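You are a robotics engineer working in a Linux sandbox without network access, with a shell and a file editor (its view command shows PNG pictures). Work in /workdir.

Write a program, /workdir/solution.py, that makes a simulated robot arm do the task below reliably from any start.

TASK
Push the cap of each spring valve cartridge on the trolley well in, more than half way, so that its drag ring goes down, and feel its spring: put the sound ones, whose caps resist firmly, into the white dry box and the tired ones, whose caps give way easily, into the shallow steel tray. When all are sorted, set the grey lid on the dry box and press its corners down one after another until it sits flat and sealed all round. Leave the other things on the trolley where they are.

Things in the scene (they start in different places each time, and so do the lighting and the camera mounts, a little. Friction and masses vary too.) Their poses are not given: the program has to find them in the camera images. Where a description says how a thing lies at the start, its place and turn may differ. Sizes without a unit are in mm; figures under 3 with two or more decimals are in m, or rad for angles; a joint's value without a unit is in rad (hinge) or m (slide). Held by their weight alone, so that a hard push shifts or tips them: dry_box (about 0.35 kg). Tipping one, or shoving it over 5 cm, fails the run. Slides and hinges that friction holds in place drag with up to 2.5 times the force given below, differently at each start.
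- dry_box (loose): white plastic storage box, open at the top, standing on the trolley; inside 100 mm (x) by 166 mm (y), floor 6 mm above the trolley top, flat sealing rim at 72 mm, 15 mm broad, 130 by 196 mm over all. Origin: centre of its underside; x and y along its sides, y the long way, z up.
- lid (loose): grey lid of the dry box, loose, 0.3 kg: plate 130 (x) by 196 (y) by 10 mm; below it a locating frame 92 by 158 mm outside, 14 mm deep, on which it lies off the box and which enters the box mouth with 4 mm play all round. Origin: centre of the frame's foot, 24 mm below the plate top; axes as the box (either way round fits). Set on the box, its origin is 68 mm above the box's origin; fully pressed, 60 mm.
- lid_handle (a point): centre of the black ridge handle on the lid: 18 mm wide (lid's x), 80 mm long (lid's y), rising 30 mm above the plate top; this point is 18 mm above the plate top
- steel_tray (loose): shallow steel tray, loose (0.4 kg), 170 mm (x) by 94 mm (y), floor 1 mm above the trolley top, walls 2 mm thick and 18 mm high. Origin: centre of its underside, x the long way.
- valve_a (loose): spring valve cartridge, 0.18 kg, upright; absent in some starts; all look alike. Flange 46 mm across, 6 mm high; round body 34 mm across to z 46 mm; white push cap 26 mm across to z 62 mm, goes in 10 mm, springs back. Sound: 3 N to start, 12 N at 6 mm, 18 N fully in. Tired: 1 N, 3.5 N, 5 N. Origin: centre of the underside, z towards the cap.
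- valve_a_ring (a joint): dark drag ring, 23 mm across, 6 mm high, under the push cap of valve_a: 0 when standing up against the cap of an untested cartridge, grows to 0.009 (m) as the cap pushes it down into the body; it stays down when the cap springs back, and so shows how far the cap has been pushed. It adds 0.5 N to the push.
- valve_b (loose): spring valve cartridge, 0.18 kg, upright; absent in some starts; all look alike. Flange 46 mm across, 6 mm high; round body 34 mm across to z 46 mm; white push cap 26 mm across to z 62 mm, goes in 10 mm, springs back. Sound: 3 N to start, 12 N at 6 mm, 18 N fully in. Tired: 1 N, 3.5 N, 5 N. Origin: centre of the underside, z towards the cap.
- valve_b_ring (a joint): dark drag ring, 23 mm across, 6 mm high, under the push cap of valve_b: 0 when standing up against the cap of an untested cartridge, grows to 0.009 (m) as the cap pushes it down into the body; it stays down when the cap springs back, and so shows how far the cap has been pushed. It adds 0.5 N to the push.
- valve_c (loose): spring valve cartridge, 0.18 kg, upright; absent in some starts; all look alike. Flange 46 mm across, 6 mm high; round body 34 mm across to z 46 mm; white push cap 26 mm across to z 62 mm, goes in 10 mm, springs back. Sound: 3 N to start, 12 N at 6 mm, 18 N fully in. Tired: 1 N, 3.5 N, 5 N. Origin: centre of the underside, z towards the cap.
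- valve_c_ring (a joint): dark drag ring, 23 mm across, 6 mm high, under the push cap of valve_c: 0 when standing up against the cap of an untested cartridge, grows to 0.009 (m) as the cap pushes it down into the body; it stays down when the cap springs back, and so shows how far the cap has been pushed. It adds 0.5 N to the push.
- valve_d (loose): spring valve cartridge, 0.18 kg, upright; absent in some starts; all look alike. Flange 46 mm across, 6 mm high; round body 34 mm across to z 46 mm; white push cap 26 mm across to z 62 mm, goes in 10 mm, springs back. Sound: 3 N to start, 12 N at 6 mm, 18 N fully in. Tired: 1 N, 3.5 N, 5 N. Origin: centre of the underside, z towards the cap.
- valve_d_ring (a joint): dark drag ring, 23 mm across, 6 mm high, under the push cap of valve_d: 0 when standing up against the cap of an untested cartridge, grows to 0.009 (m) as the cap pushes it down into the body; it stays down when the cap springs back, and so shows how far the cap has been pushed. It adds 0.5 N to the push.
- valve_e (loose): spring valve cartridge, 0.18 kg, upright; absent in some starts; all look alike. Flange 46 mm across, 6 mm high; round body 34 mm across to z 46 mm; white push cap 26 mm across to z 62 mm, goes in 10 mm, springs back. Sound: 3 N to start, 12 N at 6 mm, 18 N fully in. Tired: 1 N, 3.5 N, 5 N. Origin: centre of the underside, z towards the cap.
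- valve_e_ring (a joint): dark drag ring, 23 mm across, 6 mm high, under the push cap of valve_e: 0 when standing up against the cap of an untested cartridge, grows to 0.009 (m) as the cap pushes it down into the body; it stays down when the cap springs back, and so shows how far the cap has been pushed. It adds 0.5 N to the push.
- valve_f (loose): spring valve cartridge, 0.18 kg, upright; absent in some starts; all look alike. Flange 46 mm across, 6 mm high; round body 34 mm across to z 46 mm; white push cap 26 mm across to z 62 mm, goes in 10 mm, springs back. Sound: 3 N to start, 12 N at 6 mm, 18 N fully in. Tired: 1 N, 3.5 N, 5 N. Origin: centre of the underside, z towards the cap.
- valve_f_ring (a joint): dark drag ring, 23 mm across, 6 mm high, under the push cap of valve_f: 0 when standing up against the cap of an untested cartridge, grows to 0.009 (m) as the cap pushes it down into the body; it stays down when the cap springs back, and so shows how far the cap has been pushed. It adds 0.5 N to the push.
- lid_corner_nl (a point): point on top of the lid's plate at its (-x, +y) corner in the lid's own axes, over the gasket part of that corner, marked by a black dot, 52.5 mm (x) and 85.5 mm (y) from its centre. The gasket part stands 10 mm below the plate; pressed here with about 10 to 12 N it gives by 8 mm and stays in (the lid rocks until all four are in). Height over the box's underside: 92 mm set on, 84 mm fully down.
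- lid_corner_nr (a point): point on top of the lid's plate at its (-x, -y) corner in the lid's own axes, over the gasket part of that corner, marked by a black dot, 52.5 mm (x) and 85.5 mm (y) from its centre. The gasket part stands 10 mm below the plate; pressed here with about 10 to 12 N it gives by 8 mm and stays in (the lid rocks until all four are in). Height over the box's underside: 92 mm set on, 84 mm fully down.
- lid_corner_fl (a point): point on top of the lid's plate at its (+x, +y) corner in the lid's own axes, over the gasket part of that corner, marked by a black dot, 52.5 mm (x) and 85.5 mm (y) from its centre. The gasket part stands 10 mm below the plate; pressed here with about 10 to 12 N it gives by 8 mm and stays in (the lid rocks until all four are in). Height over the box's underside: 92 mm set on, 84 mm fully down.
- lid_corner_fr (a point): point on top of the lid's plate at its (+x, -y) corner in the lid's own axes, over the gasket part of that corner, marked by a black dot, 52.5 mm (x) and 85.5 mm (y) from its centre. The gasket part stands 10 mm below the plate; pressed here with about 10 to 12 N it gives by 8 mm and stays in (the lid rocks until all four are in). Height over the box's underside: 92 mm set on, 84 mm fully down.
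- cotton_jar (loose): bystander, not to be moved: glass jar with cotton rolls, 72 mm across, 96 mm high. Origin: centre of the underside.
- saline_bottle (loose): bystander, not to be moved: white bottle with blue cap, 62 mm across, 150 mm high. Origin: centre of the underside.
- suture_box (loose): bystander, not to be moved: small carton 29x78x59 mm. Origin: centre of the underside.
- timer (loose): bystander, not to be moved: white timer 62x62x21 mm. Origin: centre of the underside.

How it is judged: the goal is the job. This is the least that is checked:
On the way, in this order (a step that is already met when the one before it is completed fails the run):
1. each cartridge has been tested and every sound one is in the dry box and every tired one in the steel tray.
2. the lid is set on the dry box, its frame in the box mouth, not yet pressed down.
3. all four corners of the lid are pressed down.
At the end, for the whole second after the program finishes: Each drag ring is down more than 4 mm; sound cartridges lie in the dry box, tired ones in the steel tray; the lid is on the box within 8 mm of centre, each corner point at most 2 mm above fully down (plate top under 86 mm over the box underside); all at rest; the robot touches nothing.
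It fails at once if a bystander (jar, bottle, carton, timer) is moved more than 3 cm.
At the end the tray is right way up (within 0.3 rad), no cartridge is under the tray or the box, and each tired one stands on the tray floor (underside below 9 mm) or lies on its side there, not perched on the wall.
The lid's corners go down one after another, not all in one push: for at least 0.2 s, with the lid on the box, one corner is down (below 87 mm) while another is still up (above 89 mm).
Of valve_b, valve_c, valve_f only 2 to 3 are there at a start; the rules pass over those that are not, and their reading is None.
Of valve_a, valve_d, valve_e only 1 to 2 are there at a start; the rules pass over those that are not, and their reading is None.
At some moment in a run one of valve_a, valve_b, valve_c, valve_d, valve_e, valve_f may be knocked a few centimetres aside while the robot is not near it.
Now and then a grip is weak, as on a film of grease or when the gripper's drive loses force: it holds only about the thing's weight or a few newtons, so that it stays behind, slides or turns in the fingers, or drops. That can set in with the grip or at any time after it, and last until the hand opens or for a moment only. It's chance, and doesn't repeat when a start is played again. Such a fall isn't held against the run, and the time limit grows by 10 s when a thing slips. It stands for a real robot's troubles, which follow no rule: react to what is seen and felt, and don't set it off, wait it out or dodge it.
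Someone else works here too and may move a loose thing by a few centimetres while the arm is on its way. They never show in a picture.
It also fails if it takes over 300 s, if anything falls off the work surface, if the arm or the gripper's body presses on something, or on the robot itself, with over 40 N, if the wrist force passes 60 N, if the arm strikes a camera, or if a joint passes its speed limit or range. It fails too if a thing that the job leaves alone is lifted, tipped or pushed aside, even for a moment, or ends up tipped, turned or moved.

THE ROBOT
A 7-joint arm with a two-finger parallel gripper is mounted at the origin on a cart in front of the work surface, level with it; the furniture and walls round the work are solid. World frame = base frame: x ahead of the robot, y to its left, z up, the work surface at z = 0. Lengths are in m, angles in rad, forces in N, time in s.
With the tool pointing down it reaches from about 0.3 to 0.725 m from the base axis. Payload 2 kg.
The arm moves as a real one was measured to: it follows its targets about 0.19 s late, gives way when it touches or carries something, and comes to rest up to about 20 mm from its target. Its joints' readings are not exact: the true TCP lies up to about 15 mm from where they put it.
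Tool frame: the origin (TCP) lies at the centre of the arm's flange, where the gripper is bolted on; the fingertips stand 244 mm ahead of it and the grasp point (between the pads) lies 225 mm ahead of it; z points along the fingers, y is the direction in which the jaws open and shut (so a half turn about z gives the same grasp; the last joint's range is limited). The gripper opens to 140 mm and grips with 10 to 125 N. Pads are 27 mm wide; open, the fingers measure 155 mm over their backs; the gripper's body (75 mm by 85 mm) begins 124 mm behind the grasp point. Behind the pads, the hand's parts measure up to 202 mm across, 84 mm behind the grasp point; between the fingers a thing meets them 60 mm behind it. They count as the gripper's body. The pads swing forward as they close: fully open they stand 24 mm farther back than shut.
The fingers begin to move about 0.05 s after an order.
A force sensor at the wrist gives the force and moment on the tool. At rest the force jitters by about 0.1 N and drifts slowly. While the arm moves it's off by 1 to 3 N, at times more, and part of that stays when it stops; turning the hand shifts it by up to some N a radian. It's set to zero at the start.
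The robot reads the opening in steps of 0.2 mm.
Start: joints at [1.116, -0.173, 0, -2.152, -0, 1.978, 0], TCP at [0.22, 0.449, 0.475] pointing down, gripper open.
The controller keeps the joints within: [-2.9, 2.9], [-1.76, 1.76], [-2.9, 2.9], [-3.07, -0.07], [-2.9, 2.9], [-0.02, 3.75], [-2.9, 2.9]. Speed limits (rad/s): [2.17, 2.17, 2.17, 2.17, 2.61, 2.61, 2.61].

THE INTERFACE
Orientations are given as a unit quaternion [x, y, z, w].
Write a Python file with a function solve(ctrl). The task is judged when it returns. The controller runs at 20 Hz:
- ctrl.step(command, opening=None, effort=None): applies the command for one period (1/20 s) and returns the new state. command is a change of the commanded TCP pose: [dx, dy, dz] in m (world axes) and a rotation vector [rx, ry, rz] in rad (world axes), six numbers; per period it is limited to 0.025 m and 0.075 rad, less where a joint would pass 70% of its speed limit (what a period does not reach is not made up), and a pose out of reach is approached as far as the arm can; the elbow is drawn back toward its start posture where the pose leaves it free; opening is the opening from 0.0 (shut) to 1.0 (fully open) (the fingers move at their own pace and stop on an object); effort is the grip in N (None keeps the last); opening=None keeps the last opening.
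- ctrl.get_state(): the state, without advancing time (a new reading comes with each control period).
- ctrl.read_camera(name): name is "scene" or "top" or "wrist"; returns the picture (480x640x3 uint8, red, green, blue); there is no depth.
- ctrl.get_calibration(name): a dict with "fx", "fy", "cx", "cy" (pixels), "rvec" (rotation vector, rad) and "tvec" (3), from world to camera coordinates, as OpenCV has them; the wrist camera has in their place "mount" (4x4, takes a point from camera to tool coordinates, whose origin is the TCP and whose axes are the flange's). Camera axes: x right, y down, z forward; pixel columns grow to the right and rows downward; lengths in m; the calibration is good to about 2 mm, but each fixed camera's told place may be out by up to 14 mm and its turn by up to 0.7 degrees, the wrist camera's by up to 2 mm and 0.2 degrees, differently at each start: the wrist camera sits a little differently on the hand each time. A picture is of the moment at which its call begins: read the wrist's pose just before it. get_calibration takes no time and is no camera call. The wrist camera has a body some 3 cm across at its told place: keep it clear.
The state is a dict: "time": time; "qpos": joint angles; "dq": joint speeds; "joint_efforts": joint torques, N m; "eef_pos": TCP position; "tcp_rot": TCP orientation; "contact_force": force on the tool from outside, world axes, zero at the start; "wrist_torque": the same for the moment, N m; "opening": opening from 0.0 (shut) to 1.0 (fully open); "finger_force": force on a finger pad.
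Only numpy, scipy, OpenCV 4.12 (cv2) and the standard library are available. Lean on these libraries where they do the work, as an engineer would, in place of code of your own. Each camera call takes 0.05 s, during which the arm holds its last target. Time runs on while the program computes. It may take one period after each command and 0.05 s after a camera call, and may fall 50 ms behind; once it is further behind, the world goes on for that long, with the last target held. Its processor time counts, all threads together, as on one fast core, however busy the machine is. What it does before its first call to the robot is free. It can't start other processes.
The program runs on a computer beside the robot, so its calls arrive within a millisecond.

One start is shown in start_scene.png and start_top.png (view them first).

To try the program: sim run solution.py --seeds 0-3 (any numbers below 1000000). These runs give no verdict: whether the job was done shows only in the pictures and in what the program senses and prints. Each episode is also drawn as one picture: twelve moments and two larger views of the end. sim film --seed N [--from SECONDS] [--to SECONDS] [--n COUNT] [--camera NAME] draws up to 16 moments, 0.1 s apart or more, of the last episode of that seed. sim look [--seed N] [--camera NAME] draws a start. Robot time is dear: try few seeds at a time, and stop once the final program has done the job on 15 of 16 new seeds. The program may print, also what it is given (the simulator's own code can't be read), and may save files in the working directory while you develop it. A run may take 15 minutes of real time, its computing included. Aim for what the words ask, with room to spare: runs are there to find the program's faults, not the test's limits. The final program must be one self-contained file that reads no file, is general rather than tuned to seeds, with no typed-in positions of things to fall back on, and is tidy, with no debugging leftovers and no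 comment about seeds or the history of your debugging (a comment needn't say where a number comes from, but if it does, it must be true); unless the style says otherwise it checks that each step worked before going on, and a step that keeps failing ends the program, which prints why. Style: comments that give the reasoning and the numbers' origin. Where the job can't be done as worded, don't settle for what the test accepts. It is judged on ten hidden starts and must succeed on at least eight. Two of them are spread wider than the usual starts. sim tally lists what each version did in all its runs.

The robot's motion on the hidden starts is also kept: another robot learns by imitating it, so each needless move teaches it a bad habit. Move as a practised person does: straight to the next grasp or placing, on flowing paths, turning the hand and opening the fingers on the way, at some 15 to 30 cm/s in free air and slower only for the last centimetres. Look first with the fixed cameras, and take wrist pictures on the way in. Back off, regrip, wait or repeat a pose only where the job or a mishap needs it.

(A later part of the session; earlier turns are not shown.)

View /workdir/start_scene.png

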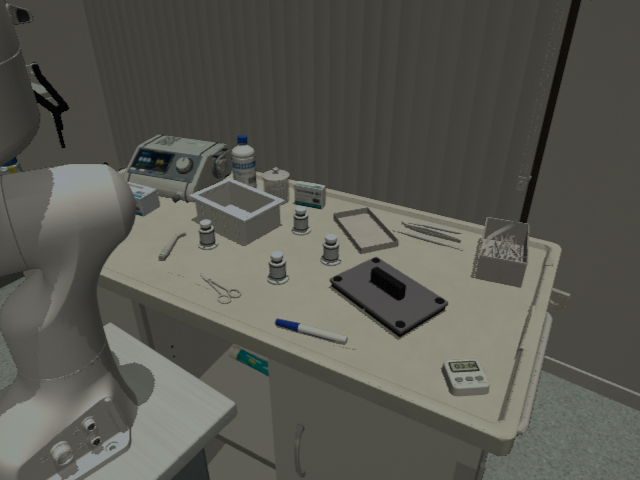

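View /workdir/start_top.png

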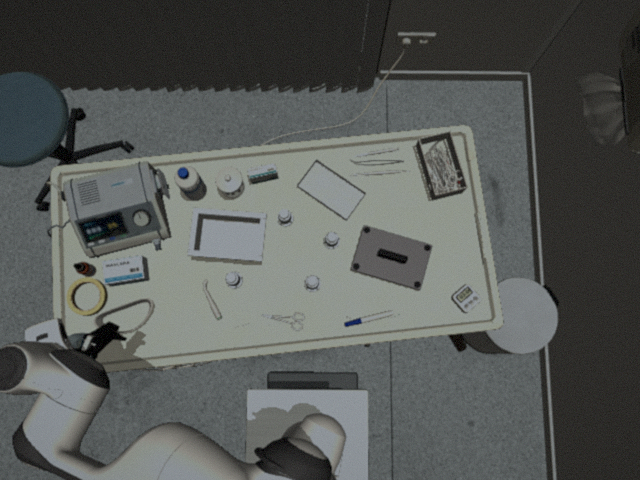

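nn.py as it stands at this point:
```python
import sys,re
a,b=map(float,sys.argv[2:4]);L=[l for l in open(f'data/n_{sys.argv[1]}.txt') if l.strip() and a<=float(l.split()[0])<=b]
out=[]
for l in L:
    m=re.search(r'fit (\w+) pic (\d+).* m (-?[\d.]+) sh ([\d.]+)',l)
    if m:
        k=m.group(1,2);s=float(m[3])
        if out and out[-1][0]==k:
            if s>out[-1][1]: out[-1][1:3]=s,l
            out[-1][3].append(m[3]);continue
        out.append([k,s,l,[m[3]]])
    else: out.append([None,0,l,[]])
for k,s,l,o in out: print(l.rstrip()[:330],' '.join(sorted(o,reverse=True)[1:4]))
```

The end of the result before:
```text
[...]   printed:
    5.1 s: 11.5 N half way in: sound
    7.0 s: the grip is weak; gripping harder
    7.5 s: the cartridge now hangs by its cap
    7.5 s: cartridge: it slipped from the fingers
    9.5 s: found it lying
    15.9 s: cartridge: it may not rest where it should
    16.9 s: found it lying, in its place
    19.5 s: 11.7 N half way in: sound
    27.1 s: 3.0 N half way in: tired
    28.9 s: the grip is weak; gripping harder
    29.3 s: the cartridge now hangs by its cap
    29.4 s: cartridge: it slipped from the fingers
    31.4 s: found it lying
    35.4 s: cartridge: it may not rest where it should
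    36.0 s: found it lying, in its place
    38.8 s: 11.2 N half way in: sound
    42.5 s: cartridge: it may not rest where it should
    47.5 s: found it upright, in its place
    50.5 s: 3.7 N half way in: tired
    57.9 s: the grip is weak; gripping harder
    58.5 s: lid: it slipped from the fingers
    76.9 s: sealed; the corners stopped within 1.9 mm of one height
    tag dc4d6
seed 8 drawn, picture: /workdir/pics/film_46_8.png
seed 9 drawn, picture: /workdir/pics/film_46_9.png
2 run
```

```bash
cd /workdir; python3 nn.py 072f1 7 60 | grep -v 'grip_yaw\|fit box\|fit tray' | cut -c1-150; echo; python3 nn.py dc4d6 40 48 | cut -c1-150;  python3 nn.py dc4d6 56 69 | cut -c1-150
```

View /workdir/pics/film_46_8.png

```text
7.04 account_for 
7.04 find_again 
7.49 travel None err [0.3 1.8 0.1 0.6] 
7.94    fit valve pic 8 wrist [507.3  80.2  10. ] yaw -0.000 [0.5 1.1] m 0.68 sh 0.27 tip [608.2  25.5 153.3] 0.56 0.19 0.19
9.12 travel None err [  0.8   1.2 -13.2   2. ] 
10.89    fit valve pic 9 wrist [528.  -95.6  26.2] yaw 1.846 [  22.1 -992. ] m 0.70 sh 1.00 tip [607.   25.3 241.2] 0.70 0.63 0.53
11.14    fit valve pic 10 wrist [528.5 -95.2  29.5] yaw 1.856 [  15.5 -992.5] m 0.69 sh 1.00 tip [608.9  24.8 241. ] 
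11.14 approach 
11.34    fit valve pic 11 wrist [528.2 -95.2  29.5] yaw 1.860 [  15.8 -992.8] m 0.71 sh 1.00 tip [608.6  24.5 240.7] 0.60 0.14 0.11
11.64    fit valve pic 12 wrist [528.3 -95.3  29.5] yaw 1.838 [  10.7 -991.6] m 0.67 sh 1.00 tip [604.3   5.  228.6] 0.61 0.06 0.01
11.94    fit valve pic 13 wrist [529.2 -95.5  29.4] yaw 1.829 [   9.5 -991.1] m 0.69 sh 1.00 tip [587.1 -27.8 208.4] 0.62 0.13 0.02
12.24    fit valve pic 14 wrist [529.8 -95.9  29.3] yaw 1.826 [   7.1 -990.7] m 0.67 sh 1.00 tip [569.9 -57.9 180.6] 0.48 0.07 0.05
12.54    fit valve pic 15 wrist [530.3 -96.1  29.3] yaw 1.805 [   8.9 -989.6] m 0.69 sh 1.00 tip [553.3 -89.9 152.7] 0.27 0.10 0.08
12.84    fit valve pic 16 wrist [530.7 -96.2  29.2] yaw 1.802 [  11.  -988.6] m 0.70 sh 1.00 tip [ 537.3 -116.3  126.2] 0.08 0.06 0.04
13.04    fit valve pic 17 wrist [531.2 -96.   29. ] yaw 1.813 [  14.1 -988.1] m 0.70 sh 1.00 tip [ 532.9 -124.1  111.5] 0.38 0.11 0.09
13.04 travel None err [ 1.5  1.6 99.  55. ] 
13.84 lower False err [ 0.3 -2.9  1.4 -1.2] 
15.59 check_contents 
15.59 pick 
15.79 lower False err [-1.9 -2.1  0.1  3.9] 
16.04 grip gap 52.0 [  0.8 -30.4 228.1] 
16.04 place 
16.04 choose_slot (array([-22.,   0.,   1.]), np.float64(-1.028574481643437)) 
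19.29 travel None err [-0.3 -4.3 40.2 -3.9] 
19.94 lower True err [-2.5 -2.6 -0.2 -2.4] 
20.14 account_for 
20.79 travel None err [ -8.7  -8.3 -11.4   3. ] 
20.84    fit valve pic 25 wrist [559.2 202.4  31.3] yaw 0.750 [-856.8 -491.2] m 0.73 sh 0.99 tip [548.1 196.1  84.7] 
20.84 approach 
21.04    fit valve pic 26 wrist [548.7 144.6   6.4] yaw -0.000 [-0. -0.] m 0.07 sh 0.50 tip [552.4 201.1  97. ] 0.06 0.00
21.34    fit valve pic 27 wrist [506.1  81.2   6.3] yaw -0.000 [-0. -0.] m 0.75 sh 0.19 tip [553.2 194.9  95.2] 0.10
21.64    fit valve pic 28 wrist [505.7  80.5   4.5] yaw -0.000 [-0. -0.] m 0.64 sh 0.93 tip [551.1 181.4  90.9] 
21.94    fit valve pic 29 wrist [506.2  81.1   4.6] yaw -0.000 [-0.  0.] m 0.58 sh 1.00 tip [544.6 165.4  96. ] 
22.24    fit valve pic 30 wrist [506.3  81.9   6.1] yaw -0.000 [-0.  0.] m 0.61 sh 1.00 tip [538.1 151.8  96.5] 
22.54    fit valve pic 31 wrist [506.7  82.2   5.3] yaw -0.000 [-0.  0.] m 0.50 sh 1.00 tip [531.6 137.7  98.3] 
22.84    fit valve pic 32 wrist [506.8  82.3   5.1] yaw -0.000 [-0. -0.] m 0.46 sh 1.00 tip [523.4 123.4  99.9] 
23.14    fit valve pic 33 wrist [506.3  83.1   5.8] yaw -0.000 [-0.  0.] m 0.50 sh 1.00 tip [517.9 106.2  99.2] 
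23.44    fit valve pic 34 wrist [505.5  83.    8.1] yaw -0.000 [-0.  0.] m 0.55 sh 1.00 tip [512.5  92.3  98. ] 
23.74    fit valve pic 35 wrist [505.7  83.2   7.5] yaw -0.000 [-0.  0.] m 0.58 sh 1.00 tip [507.5  85.5  90.1] 
23.74 travel None err [  1.8   2.3  58.6 -40.7] 
24.64 push [ 505.7   83.2   69.5 1653.1] 90.1/0.0 87.5/0.1 86.2/-0.2 84.7/0.5 82.3/0.7 79.4/0.5 76.1/-0.2 72.6/0.3 69.0/2.3 66.4/6.1 65.2/7.8 64.8/9.1
25.19 check_contents 
25.19 pick 
26.04 lower False err [-1.2  1.6 -0.2 -0.7] 
26.24 grip gap 31.2 [ -1.8  -0.3 267.4] 
26.24 place 
26.24 choose_slot (array([ 0., 50.,  6.]), np.float64(1.6530871458365963)) 
27.84 travel None err [-8.6  4.6 95.5  2.4] 
28.89 lower True err [ 0.7 -0.6 -0.2  3.6] 
28.99 approach 
29.19    fit valve pic 42 wrist [558.1 -28.1   7.4] yaw -0.000 [-0. -0.] m 0.05 sh 0.68 tip [653.2   6.3  36.9] 0.01 0.00 0.00
29.49    fit valve pic 43 wrist [ 491.7 -136.1    7.2] yaw 0.000 [0. 0.] m 0.90 sh 0.32 tip [655.1   7.4  67.1] 0.14 0.03 -0.00
29.79    fit valve pic 44 wrist [ 490.9 -136.9    6.1] yaw 0.000 [0. 0.] m 0.68 sh 0.96 tip [643.8   0.3  98.2] 0.15 0.09 0.01
30.09    fit valve pic 45 wrist [ 492.  -137.7    7.6] yaw 0.000 [0. 0.] m 0.57 sh 1.00 tip [584.3 -36.3  99.6] 0.06 -0.00
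30.39    fit valve pic 46 wrist [ 492.3 -137.3    8.2] yaw 0.000 [-0.  0.] m 0.46 sh 1.00 tip [537.4 -50.9 100.7] 0.17 -0.03 -0.01
30.39 travel None err [10.8  7.2 69.3  0.8] 
30.44 account_for 
30.74 travel None err [ 5.4  4.9 -0.9  2.1] 
30.79    fit valve pic 47 wrist [517.7 -34.7   6.6] yaw -0.000 [ 0. -0.] m 0.08 sh 0.92 tip [532.  -53.2  96.5] 0.01
30.79 find_again 
31.29 travel None err [  0.6   0.3 -16.9   2.2] 
32.21    fit valve pic 48 wrist [442.1 -84.3  28.4] yaw -2.685 [412.9 899.7] m 0.67 sh 0.93 tip [537.5 -49.4 156. ] 0.65 0.59 0.47
32.46    fit valve pic 49 wrist [442.6 -84.6  30.6] yaw -2.701 [416.6 898.1] m 0.61 sh 0.93 tip [536.7 -49.8 153.8] 
32.46 approach 
32.66    fit valve pic 50 wrist [442.5 -84.5  30.7] yaw -2.705 [411.5 900.7] m 0.65 sh 0.89 tip [537.  -49.9 153.8] 0.34
32.96    fit valve pic 51 wrist [442.4 -84.3  30.5] yaw -2.716 [415.3 899. ] m 0.69 sh 0.99 tip [532.  -51.7 151.7] 0.34
33.26    fit valve pic 52 wrist [442.7 -84.8  30.4] yaw -2.706 [405.5 903.5] m 0.69 sh 1.00 tip [518.8 -52.9 153.8] 0.32
33.56    fit valve pic 53 wrist [442.8 -85.2  30.3] yaw -2.722 [404.2 904.5] m 0.68 sh 1.00 tip [505.2 -54.9 153.3] 0.45
33.86    fit valve pic 54 wrist [442.7 -85.7  30.4] yaw -2.707 [409.3 901.8] m 0.68 sh 1.00 tip [492.1 -56.  153.2] 0.60
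34.16    fit valve pic 55 wrist [442.4 -85.9  30.4] yaw -2.689 [398.4 906.4] m 0.70 sh 1.00 tip [479.  -57.7 142.6] 0.56
34.46    fit valve pic 56 wrist [442.5 -85.9  30.2] yaw -2.689 [406.7 902.4] m 0.67 sh 1.00 tip [463.8 -59.2 107.6] 0.63 0.04
34.76    fit valve pic 57 wrist [ 494.4 -140.3    7.2] yaw 0.000 [-0.  0.] m 0.81 sh 0.39 tip [456.  -60.3  79.5] 0.69
34.76 travel None err [ 1.3 -1.7 65.9 51.8] 
35.46 lower False err [-1.6 -0.   0.9 -4. ] 
37.16 check_contents 
37.21 spot pic 58 [(0.63, [-0.0, -3.0])] 
37.21 pick 
37.41 lower False err [-0.9 -2.5  0.7  1.2] 
37.66 grip gap 52.0 [ -1.9  27.7 229.6] 
37.66 place 
37.66 choose_slot (array([  0., -26.,   6.]), np.float64(0.6058895946399987)) 
37.86    fit valve pic 59 wrist [596.6  40.4  14.6] yaw 0.009 [-1.8  9.7] m 0.00 sh 0.00 tip [455.2 -60.8  15.2] 0.00 0.00
38.16    fit valve pic 60 wrist [605.6  52.4  14.6] yaw 0.009 [-1.8  9.7] m 0.00 sh 0.00 tip [454.6 -60.1  46. ] 0.00
38.46    fit valve pic 61 wrist [606.8 -51.3  14.7] yaw 0.009 [-1.8  9.7] m 0.11 sh 0.51 tip [491.8 -61.8 111. ] 0.00
38.76    fit valve pic 62 wrist [652.8  -6.9  14.6] yaw 0.009 [-1.8  9.7] m 0.34 sh 0.22 tip [552.1 -66.  129. ] 0.00
39.06    fit valve pic 63 wrist [605.9  26.1  13.5] yaw 0.008 [-3.5 10.5] m 0.13 sh 0.54 tip [620.2 -66.8 126.2] 0.00
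39.36    fit valve pic 64 wrist [656.4   2.2  12.7] yaw 0.011 [-5.1 12.3] m 0.69 sh 0.12 tip [652.7 -68.5 119.5] 0.22
39.36 travel None err [ -9.4   3.3  97.6 -44.8] 
40.16 lower True err [0.6 0.1 3.3 1.9] 
40.36 account_for 
41.26 travel None err [-7.3 12.   0.6  1.1] 
41.31    fit valve pic 65 wrist [ 682.3 -100.    36.4] yaw -1.593 [-568.2  806.4] m 0.74 sh 1.00 tip [669.8 -83.5  98. ] 
41.31 approach 
41.51    fit valve pic 66 wrist [ 497.2 -101.6    7.3] yaw 0.000 [-0.  0.] m 0.07 sh 0.52 tip [673.4 -94.6  97.6] 0.03 0.00 0.00
41.81    fit valve pic 67 wrist [ 493.3 -139.3    8.1] yaw 0.000 [-0.  0.] m 0.59 sh 0.81 tip [ 653.4 -104.9  103. ] 0.00 0.00
42.11    fit valve pic 68 wrist [ 426.7 -160.5    7.9] yaw -0.000 [-0.  0.] m 0.56 sh 1.00 tip [ 590.7 -123.4  108.6] 0.53 -0.03
42.41    fit valve pic 69 wrist [ 493.  -139.8   11.2] yaw 0.000 [-0.  0.] m 0.61 sh 0.98 tip [ 530.2 -131.4  103.6] 0.53
42.71    fit valve pic 70 wrist [ 493.3 -139.6   10.5] yaw 0.000 [-0.  0.] m 0.64 sh 1.00 tip [ 498.9 -137.    93.1] 0.54
42.71 travel None err [  5.6   2.6  58.6 -41.3] 
43.66 push [ 493.2 -139.7   72.5 1653.1] 93.1/0.0 90.0/-0.1 88.7/0.5 87.2/0.2 85.2/0.5 82.5/-0.2 79.4/0.5 76.0/-0.2 72.5/0.2 69.1/3.2 66.6/6.9 65.5/8.
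44.21 check_contents 
44.26 spot pic 71 [(0.64, [-0.0, -3.0])] 
44.26 approach 
44.46    fit valve pic 72 wrist [ 682.  -100.2   36.7] yaw -1.541 [-588.3  790.3] m 0.28 sh 0.57 tip [ 490.4 -137.7   71.1] 
44.76    fit valve pic 73 wrist [682.4 -99.6  37.1] yaw -1.610 [-572.7  804.7] m 0.69 sh 0.92 tip [ 515.4 -130.9   98.7] 
45.06    fit valve pic 74 wrist [682.  -99.4  36.5] yaw -1.637 [-564.7  810.7] m 0.71 sh 1.00 tip [582.4 -96.1 110. ] 
45.36    fit valve pic 75 wrist [681.1 -99.   36.1] yaw -1.624 [-570.7  806.6] m 0.69 sh 0.99 tip [641.2 -78.5  98.7] 
45.66    fit valve pic 76 wrist [680.5 -99.   36.2] yaw -1.635 [-563.8  811.7] m 0.68 sh 1.00 tip [661.9 -72.2 103.7] 
45.96    fit valve pic 77 wrist [680.4 -98.9  36. ] yaw -1.640 [-561.6  813.1] m 0.68 sh 1.00 tip [663.9 -72.2 101.9] 
46.11    fit valve pic 78 wrist [680.3 -98.9  36.2] yaw -1.620 [-570.4  806.7] m 0.68 sh 1.00 tip [664.3 -73.2  99.3] 
46.11 travel None err [  1.    1.5  79.7 -73.3] 
46.11 pick 
46.91 lower False err [-1.3  1.   0.7 -3.9] 
47.11 grip gap 31.2 [-30.6  -0.5 228.4] 
47.11 place 
47.11 choose_slot (array([ 12., -50.,   6.]), np.float64(1.6530871458365963)) 
47.31    fit valve pic 79 wrist [652.1   7.4  12.6] yaw 0.011 [-5.1 12.3] m 0.40 sh 0.14 tip [663.5 -73.6  21.2] 0.34 0.00
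47.61    fit valve pic 80 wrist [651.    8.8  12.3] yaw 0.014 [-4.9 12.8] m 0.45 sh 0.13 tip [661.8 -75.2  51.6] 0.13 0.00
47.91    fit valve pic 81 wrist [652.2   5.3  11.8] yaw 0.017 [-3.9 15. ] m 0.51 sh 0.11 tip [663.6 -74.  108.6] 0.14 0.07
48.21    fit valve pic 82 wrist [653.6   4.2  11.6] yaw 0.008 [-1.2 19.5] m 0.35 sh 0.16 tip [662.7 -77.6 115.4] 0.23 0.13
48.51    fit valve pic 83 wrist [654.5   4.3  11.3] yaw 0.003 [-2.  20.6] m 0.44 sh 0.66 tip [670.  -88.3 117.3] 
48.71    fit valve pic 84 wrist [654.3   4.5  12.3] yaw 0.001 [-1.5 21.2] m 0.45 sh 0.64 tip [671.  -89.8 116.5] 
48.71 travel None err [-0.9  2.9 94.7 51.5] 
49.81 lower True err [-0.   2.5 -0.9 -0.7] 
49.96 account_for 
50.91 travel None err [-1.9 11.1  1.7 -1.8] 
50.96    fit valve pic 85 wrist [ 674.4 -123.    36.6] yaw -2.139 [-63.3 984.1] m 0.63 sh 0.84 tip [ 671.5 -109.7   99. ] 
50.96 approach 
51.16    fit valve pic 86 wrist [ 493.4 -137.4    7.5] yaw 0.000 [-0.  0.] m 0.62 sh 0.95 tip [ 671.1 -122.4   97.9] 0.17 0.00
51.46    fit valve pic 87 wrist [ 426.3 -158.2    7.5] yaw -0.000 [-0.  0.] m 0.78 sh 0.33 tip [ 643.2 -127.6   99.3] 0.57
51.76    fit valve pic 88 wrist [ 426.1 -159.     5.9] yaw -0.000 [-0.  0.] m 0.59 sh 1.00 tip [ 561.5 -137.9  105.5] 0.56
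52.06    fit valve pic 89 wrist [ 493.7 -138.9    7.6] yaw 0.000 [-0.  0.] m 0.53 sh 1.00 tip [ 508.  -134.8   94. ] 0.41
52.11 travel None err [ 7.9  1.5 58.  37.9] 
52.11 pick 
52.86 lower False err [ 0.9 -1.8  0.4 -0.4] 
53.06 grip gap 31.0 [  0.1  -2.2 268.8] 
53.06 place 
53.06 choose_slot (array([-6.,  6.,  6.]), np.float64(1.6530871458365963)) 
53.26    fit valve pic 90 wrist [597.4 -55.5  12.5] yaw 0.001 [-1.5 21.2] m 0.02 sh 0.13 tip [ 493.8 -140.    32.9] 0.00 0.00
53.56    fit valve pic 91 wrist [607.9 -40.8  12.3] yaw 0.001 [-1.5 21.2] m 0.25 sh 0.23 tip [ 496.4 -137.7   66.3] 0.00 0.00 0.00
53.86    fit valve pic 92 wrist [598.7  11.9  15.3] yaw 0.011 [ 0.9 21.9] m 0.10 sh 0.61 tip [ 527.6 -116.5  126.8] 0.10 0.03 0.00
54.21    fit valve pic 93 wrist [ 676.6 -123.4   36.9] yaw -2.189 [-82.  986.3] m 0.63 sh 0.90 tip [581.5 -77.  137.6] 0.30 0.00
54.51    fit valve pic 94 wrist [ 675.3 -123.5   36.8] yaw -2.157 [-68.8 985.5] m 0.70 sh 0.99 tip [634.  -47.6 140.4] 0.12 0.00 -0.01
54.56 travel None err [-10.   -2.9  99.1 -51.6] 
55.36 lower True err [-0.8 -0.5  6.8  3. ] 
55.51 account_for 
56.01 travel None err [  5.5  -0.4 -18.4  -0.3] 
56.06    fit valve pic 95 wrist [652.4 -43.5  11.5] yaw 0.799 [10.7 -2.2] m 0.39 sh 0.86 tip [655.2 -40.2  78.9] 
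56.06 find_again 
56.56 travel None err [  0.8  -0.3 -17.1  -0.7] 
57.42    fit valve pic 96 wrist [ 674.3 -123.5   36. ] yaw -1.683 [-66.9 988.4] m 0.72 sh 0.98 tip [653.7 -39.9 155.9] 0.70 0.56 0.55
58.17 travel None err [ -0.5   0.2 -13.8  -0.7] 
58.62    fit valve pic 97 wrist [655.    0.1  16.7] yaw 0.000 [-0.1  2.4] m 0.66 sh 0.65 tip [652.4 -40.  242.1] 0.66 0.66 0.63

40.05    fit box pic 57 wrist [ 553.9 -352.2    7.3] yaw 0.366 [-16.8  14.9] m 0.19 sh 0.25 tip [ 518.2 -129.5   32.1] 0.17 0.00
40.05    fit valve pic 57 wrist [ 533.5 -290.    36.8] yaw -0.978 [-23.4 986.4] m 0.14 sh 0.48 tip [ 518.2 -129.5   32.1] 0.00 0.00
40.35    fit box pic 58 wrist [ 582.1 -349.1    7.2] yaw 0.100 [-12.4  18.7] m 0.71 sh 0.12 tip [ 519.5 -131.9   66.5] 0.19
40.35    fit valve pic 58 wrist [ 579.5 -337.8   36.9] yaw -0.946 [-57.6 984.6] m 0.00 sh 0.00 tip [ 519.5 -131.9   66.5] 0.00 -0.01
40.65    fit box pic 59 wrist [ 582.3 -353.3   10.7] yaw 0.061 [-10.9  20.2] m 0.88 sh 0.26 tip [ 528.9 -175.1  128.1] 0.52
40.65    fit valve pic 59 wrist [ 590.2 -337.2   36.9] yaw -0.961 [-52.9 984.5] m 0.13 sh 0.48 tip [ 528.9 -175.1  128.1] 0.08 0.00 -0.02
41.00    fit box pic 60 wrist [ 582.5 -353.3    9.2] yaw 0.062 [-10.3  16.8] m 0.92 sh 0.64 tip [ 546.8 -250.9  140.4] 
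41.00    fit valve pic 60 wrist [ 585.2 -411.2   14.5] yaw -0.385 [ 2.2 -0.3] m 0.62 sh 0.27 tip [ 546.8 -250.9  140.4] 0.45
41.30    fit box pic 61 wrist [ 582.2 -352.7    8.4] yaw 0.063 [-9.8 20. ] m 0.88 sh 0.72 tip [ 567.8 -321.   143.4] 
41.30    fit valve pic 61 wrist [ 584.9 -410.6   14.9] yaw -0.385 [2.7 1.7] m 0.49 sh 1.00 tip [ 567.8 -321.   143.4] 0.20 -0.08
41.60    fit box pic 62 wrist [ 582.2 -352.1    7.5] yaw 0.064 [-9.1 20.1] m 0.86 sh 0.57 tip [ 579.  -355.4  136.2] 0.60
41.60    fit valve pic 62 wrist [ 585.4 -407.4   14. ] yaw -0.384 [3.3 2. ] m 0.37 sh 1.00 tip [ 579.  -355.4  136.2] 0.00 -0.00
41.60 travel None err [-4.1  6.7 97.6 14.8] 
42.40 lower True err [-0.5  0.4  6.2  1. ] 
42.55 account_for 
43.05 travel None err [  3.9  -0.3 -18.3   2.4] 
43.10    fit valve pic 63 wrist [ 582.6 -364.3   15.3] yaw -0.391 [ 6.1 -0.3] m 0.34 sh 0.91 tip [ 586.1 -362.1   79.3] 
43.10 find_again 
43.60 travel None err [  1.6   0.7 -17.2   2.1] 
44.53    fit valve pic 64 wrist [ 578.9 -336.    32.1] yaw -1.301 [-56.3 987.3] m 0.63 sh 0.96 tip [ 583.9 -362.5  156.1] 0.63 0.54 0.35
45.28 travel None err [ -0.3   1.2 -13.7   1.5] 
45.73    fit valve pic 65 wrist [ 554.3 -370.9   10.4] yaw 0.000 [-4.6  5.6] m 0.52 sh 0.81 tip [ 582.9 -361.6  242.4] 0.47 0.31 0.28
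47.58    fit valve pic 66 wrist [ 554.6 -371.1   13.9] yaw 0.000 [-4.6  5.6] m 0.53 sh 0.88 tip [ 584.6 -363.   241.4] 
47.58 approach 
47.58 grip_yaw 1.6476555788395477 
56.08    fit lid pic 81 wrist [558.9 215.8   3.8] yaw 1.242 [-8.3  0.9] m 0.73 sh 0.66 tip [563.7 206.8  82.5] 
56.38    fit lid pic 82 wrist [559.  216.1   4. ] yaw 1.241 [-12.6   2.5] m 0.88 sh 0.67 tip [557.1 212.2  74.2] 
56.43 travel None err [ -2.1  -1.3  37.8 -12.3] 
57.08 lower False err [-2.2 -1.5  1.5  1.7] 
57.33 grip gap 16.0 [ -0.3   1.  274.9] 
57.33 set_lid_on 
57.53    fit box pic 83 scene [ 589.9 -343.6    0. ] yaw 0.075 [-0.  0.] m 0.68 sh 1.00 tip [558.3 215.2  35.2] 0.68
57.83    fit box pic 84 scene [ 589.9 -343.6    0. ] yaw 0.075 [-0.  0.] m 0.68 sh 1.00 tip [559.2 213.1  69.3] 0.68
58.13    fit box pic 85 scene [ 589.9 -343.6    0. ] yaw 0.075 [-0.  0.] m 0.68 sh 1.00 tip [563.  177.4 140.4] 0.68
58.43    fit box pic 86 scene [ 589.8 -343.6    0. ] yaw 0.075 [-0.  0.] m 0.68 sh 1.00 tip [565.2  91.5 157.4] 0.68
58.73 find_again 
58.93 travel None err [-1.3  5.  -0.2  0.7] 
60.00    fit lid pic 87 wrist [571.7 190.3   4.3] yaw 1.212 [14.8 14.7] m 0.91 sh 0.62 tip [564.4  58.9 156.8] 0.75 0.67 0.66
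60.25    fit lid pic 88 wrist [570.9 191.    3.4] yaw 1.211 [13.1 14.4] m 0.70 sh 0.62 tip [564.5  58.4 156.8] 
60.25 pick_lid 
60.45    fit lid pic 89 wrist [570.4 191.8   2.6] yaw 1.212 [11.5 14.1] m 0.70 sh 0.58 tip [564.7  62.1 155.7] 
60.75    fit lid pic 90 wrist [570.6 192.8   3.4] yaw 1.210 [ 8.4 13.7] m 0.67 sh 0.71 tip [565.7 112.  124.8] 
61.05    fit lid pic 91 wrist [570.5 193.1   4.9] yaw 1.204 [ 6.7 15.6] m 0.76 sh 0.67 tip [564.8 172.7  89.1] 
61.20    fit lid pic 92 wrist [570.3 192.9   4.7] yaw 1.205 [ 2.4 13.7] m 0.67 sh 0.68 tip [569.8 183.2  81.8] 
61.20 travel None err [ -0.7 -10.2  46.2 -25. ] 
61.80 lower False err [-0.9 -1.   1.   3.9] 
62.05 grip gap 16.0 [  0.4  -0.3 275.3] 
62.05 set_lid_on 
62.25    fit box pic 93 scene [ 589.9 -343.6    0. ] yaw 0.075 [-0.  0.] m 0.68 sh 1.00 tip [570.5 192.9  36.1] 0.68
62.55    fit box pic 94 scene [ 589.9 -343.6    0. ] yaw 0.075 [-0.  0.] m 0.68 sh 1.00 tip [571.3 191.3  70.5] 0.68
62.85    fit box pic 95 scene [ 589.8 -343.6    0. ] yaw 0.075 [-0.  0.] m 0.68 sh 1.00 tip [571.8 192.6 147.2] 0.68
63.15    fit box pic 96 scene [ 589.9 -343.6    0. ] yaw 0.075 [-0.  0.] m 0.68 sh 1.00 tip [572.3 166.4 170.9] 0.68
63.45    fit box pic 97 scene [ 589.9 -343.6    0. ] yaw 0.075 [-0.  0.] m 0.68 sh 1.00 tip [576.2  84.2 163.3] 0.68
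63.75    fit box pic 98 scene [ 589.9 -343.6    0. ] yaw 0.075 [-0.  0.] m 0.68 sh 1.00 tip [574.    4.5 157.3] 0.68
64.05    fit box pic 99 scene [ 589.9 -343.6    0. ] yaw 0.075 [-0.  0.] m 0.68 sh 1.00 tip [572.1 -73.9 157.7] 0.68
64.35    fit box pic 100 scene [ 589.9 -343.7    0. ] yaw 0.076 [-0.  0.] m 0.65 sh 1.00 tip [ 575.7 -155.1  156.6] 0.65
64.65    fit lid pic 101 wrist [ 575.  -233.6  126.2] yaw 0.306 [-7.8 11.6] m 0.76 sh 0.53 tip [ 576.2 -234.3  157.5] 
64.95    fit lid pic 102 wrist [ 576.5 -307.9  124.7] yaw 0.154 [-9.2 13.3] m 0.75 sh 0.53 tip [ 577.4 -308.9  156.1] 
65.20    fit lid pic 103 wrist [ 580.9 -338.4  114.5] yaw 0.092 [-9.6 16.8] m 0.72 sh 0.54 tip [ 581.9 -339.3  145.9] 
65.20 travel None err [-0.8 12.6 36.9 28.2] 
67.15 lower True err [-0.2  0.7 -3.9 -0.2] 
67.30 seal 
67.50    fit lid pic 104 wrist [ 581.6 -350.3   73.7] yaw 0.062 [-5.1 16.5] m 0.75 sh 0.65 tip [ 583.  -351.4  105. ] 
67.80    fit lid pic 105 wrist [ 581.3 -351.    74.1] yaw 0.061 [-4.5 17.4] m 0.79 sh 0.66 tip [ 584.1 -351.4  130. ] 
68.10    fit lid pic 106 wrist [ 580.7 -350.8   73.7] yaw 0.060 [-4.5 17.9] m 0.78 sh 0.69 tip [ 572.9 -334.5  147. ] 
68.50 travel None err [ 5.7 -5.2 43.9 -0.1]
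```

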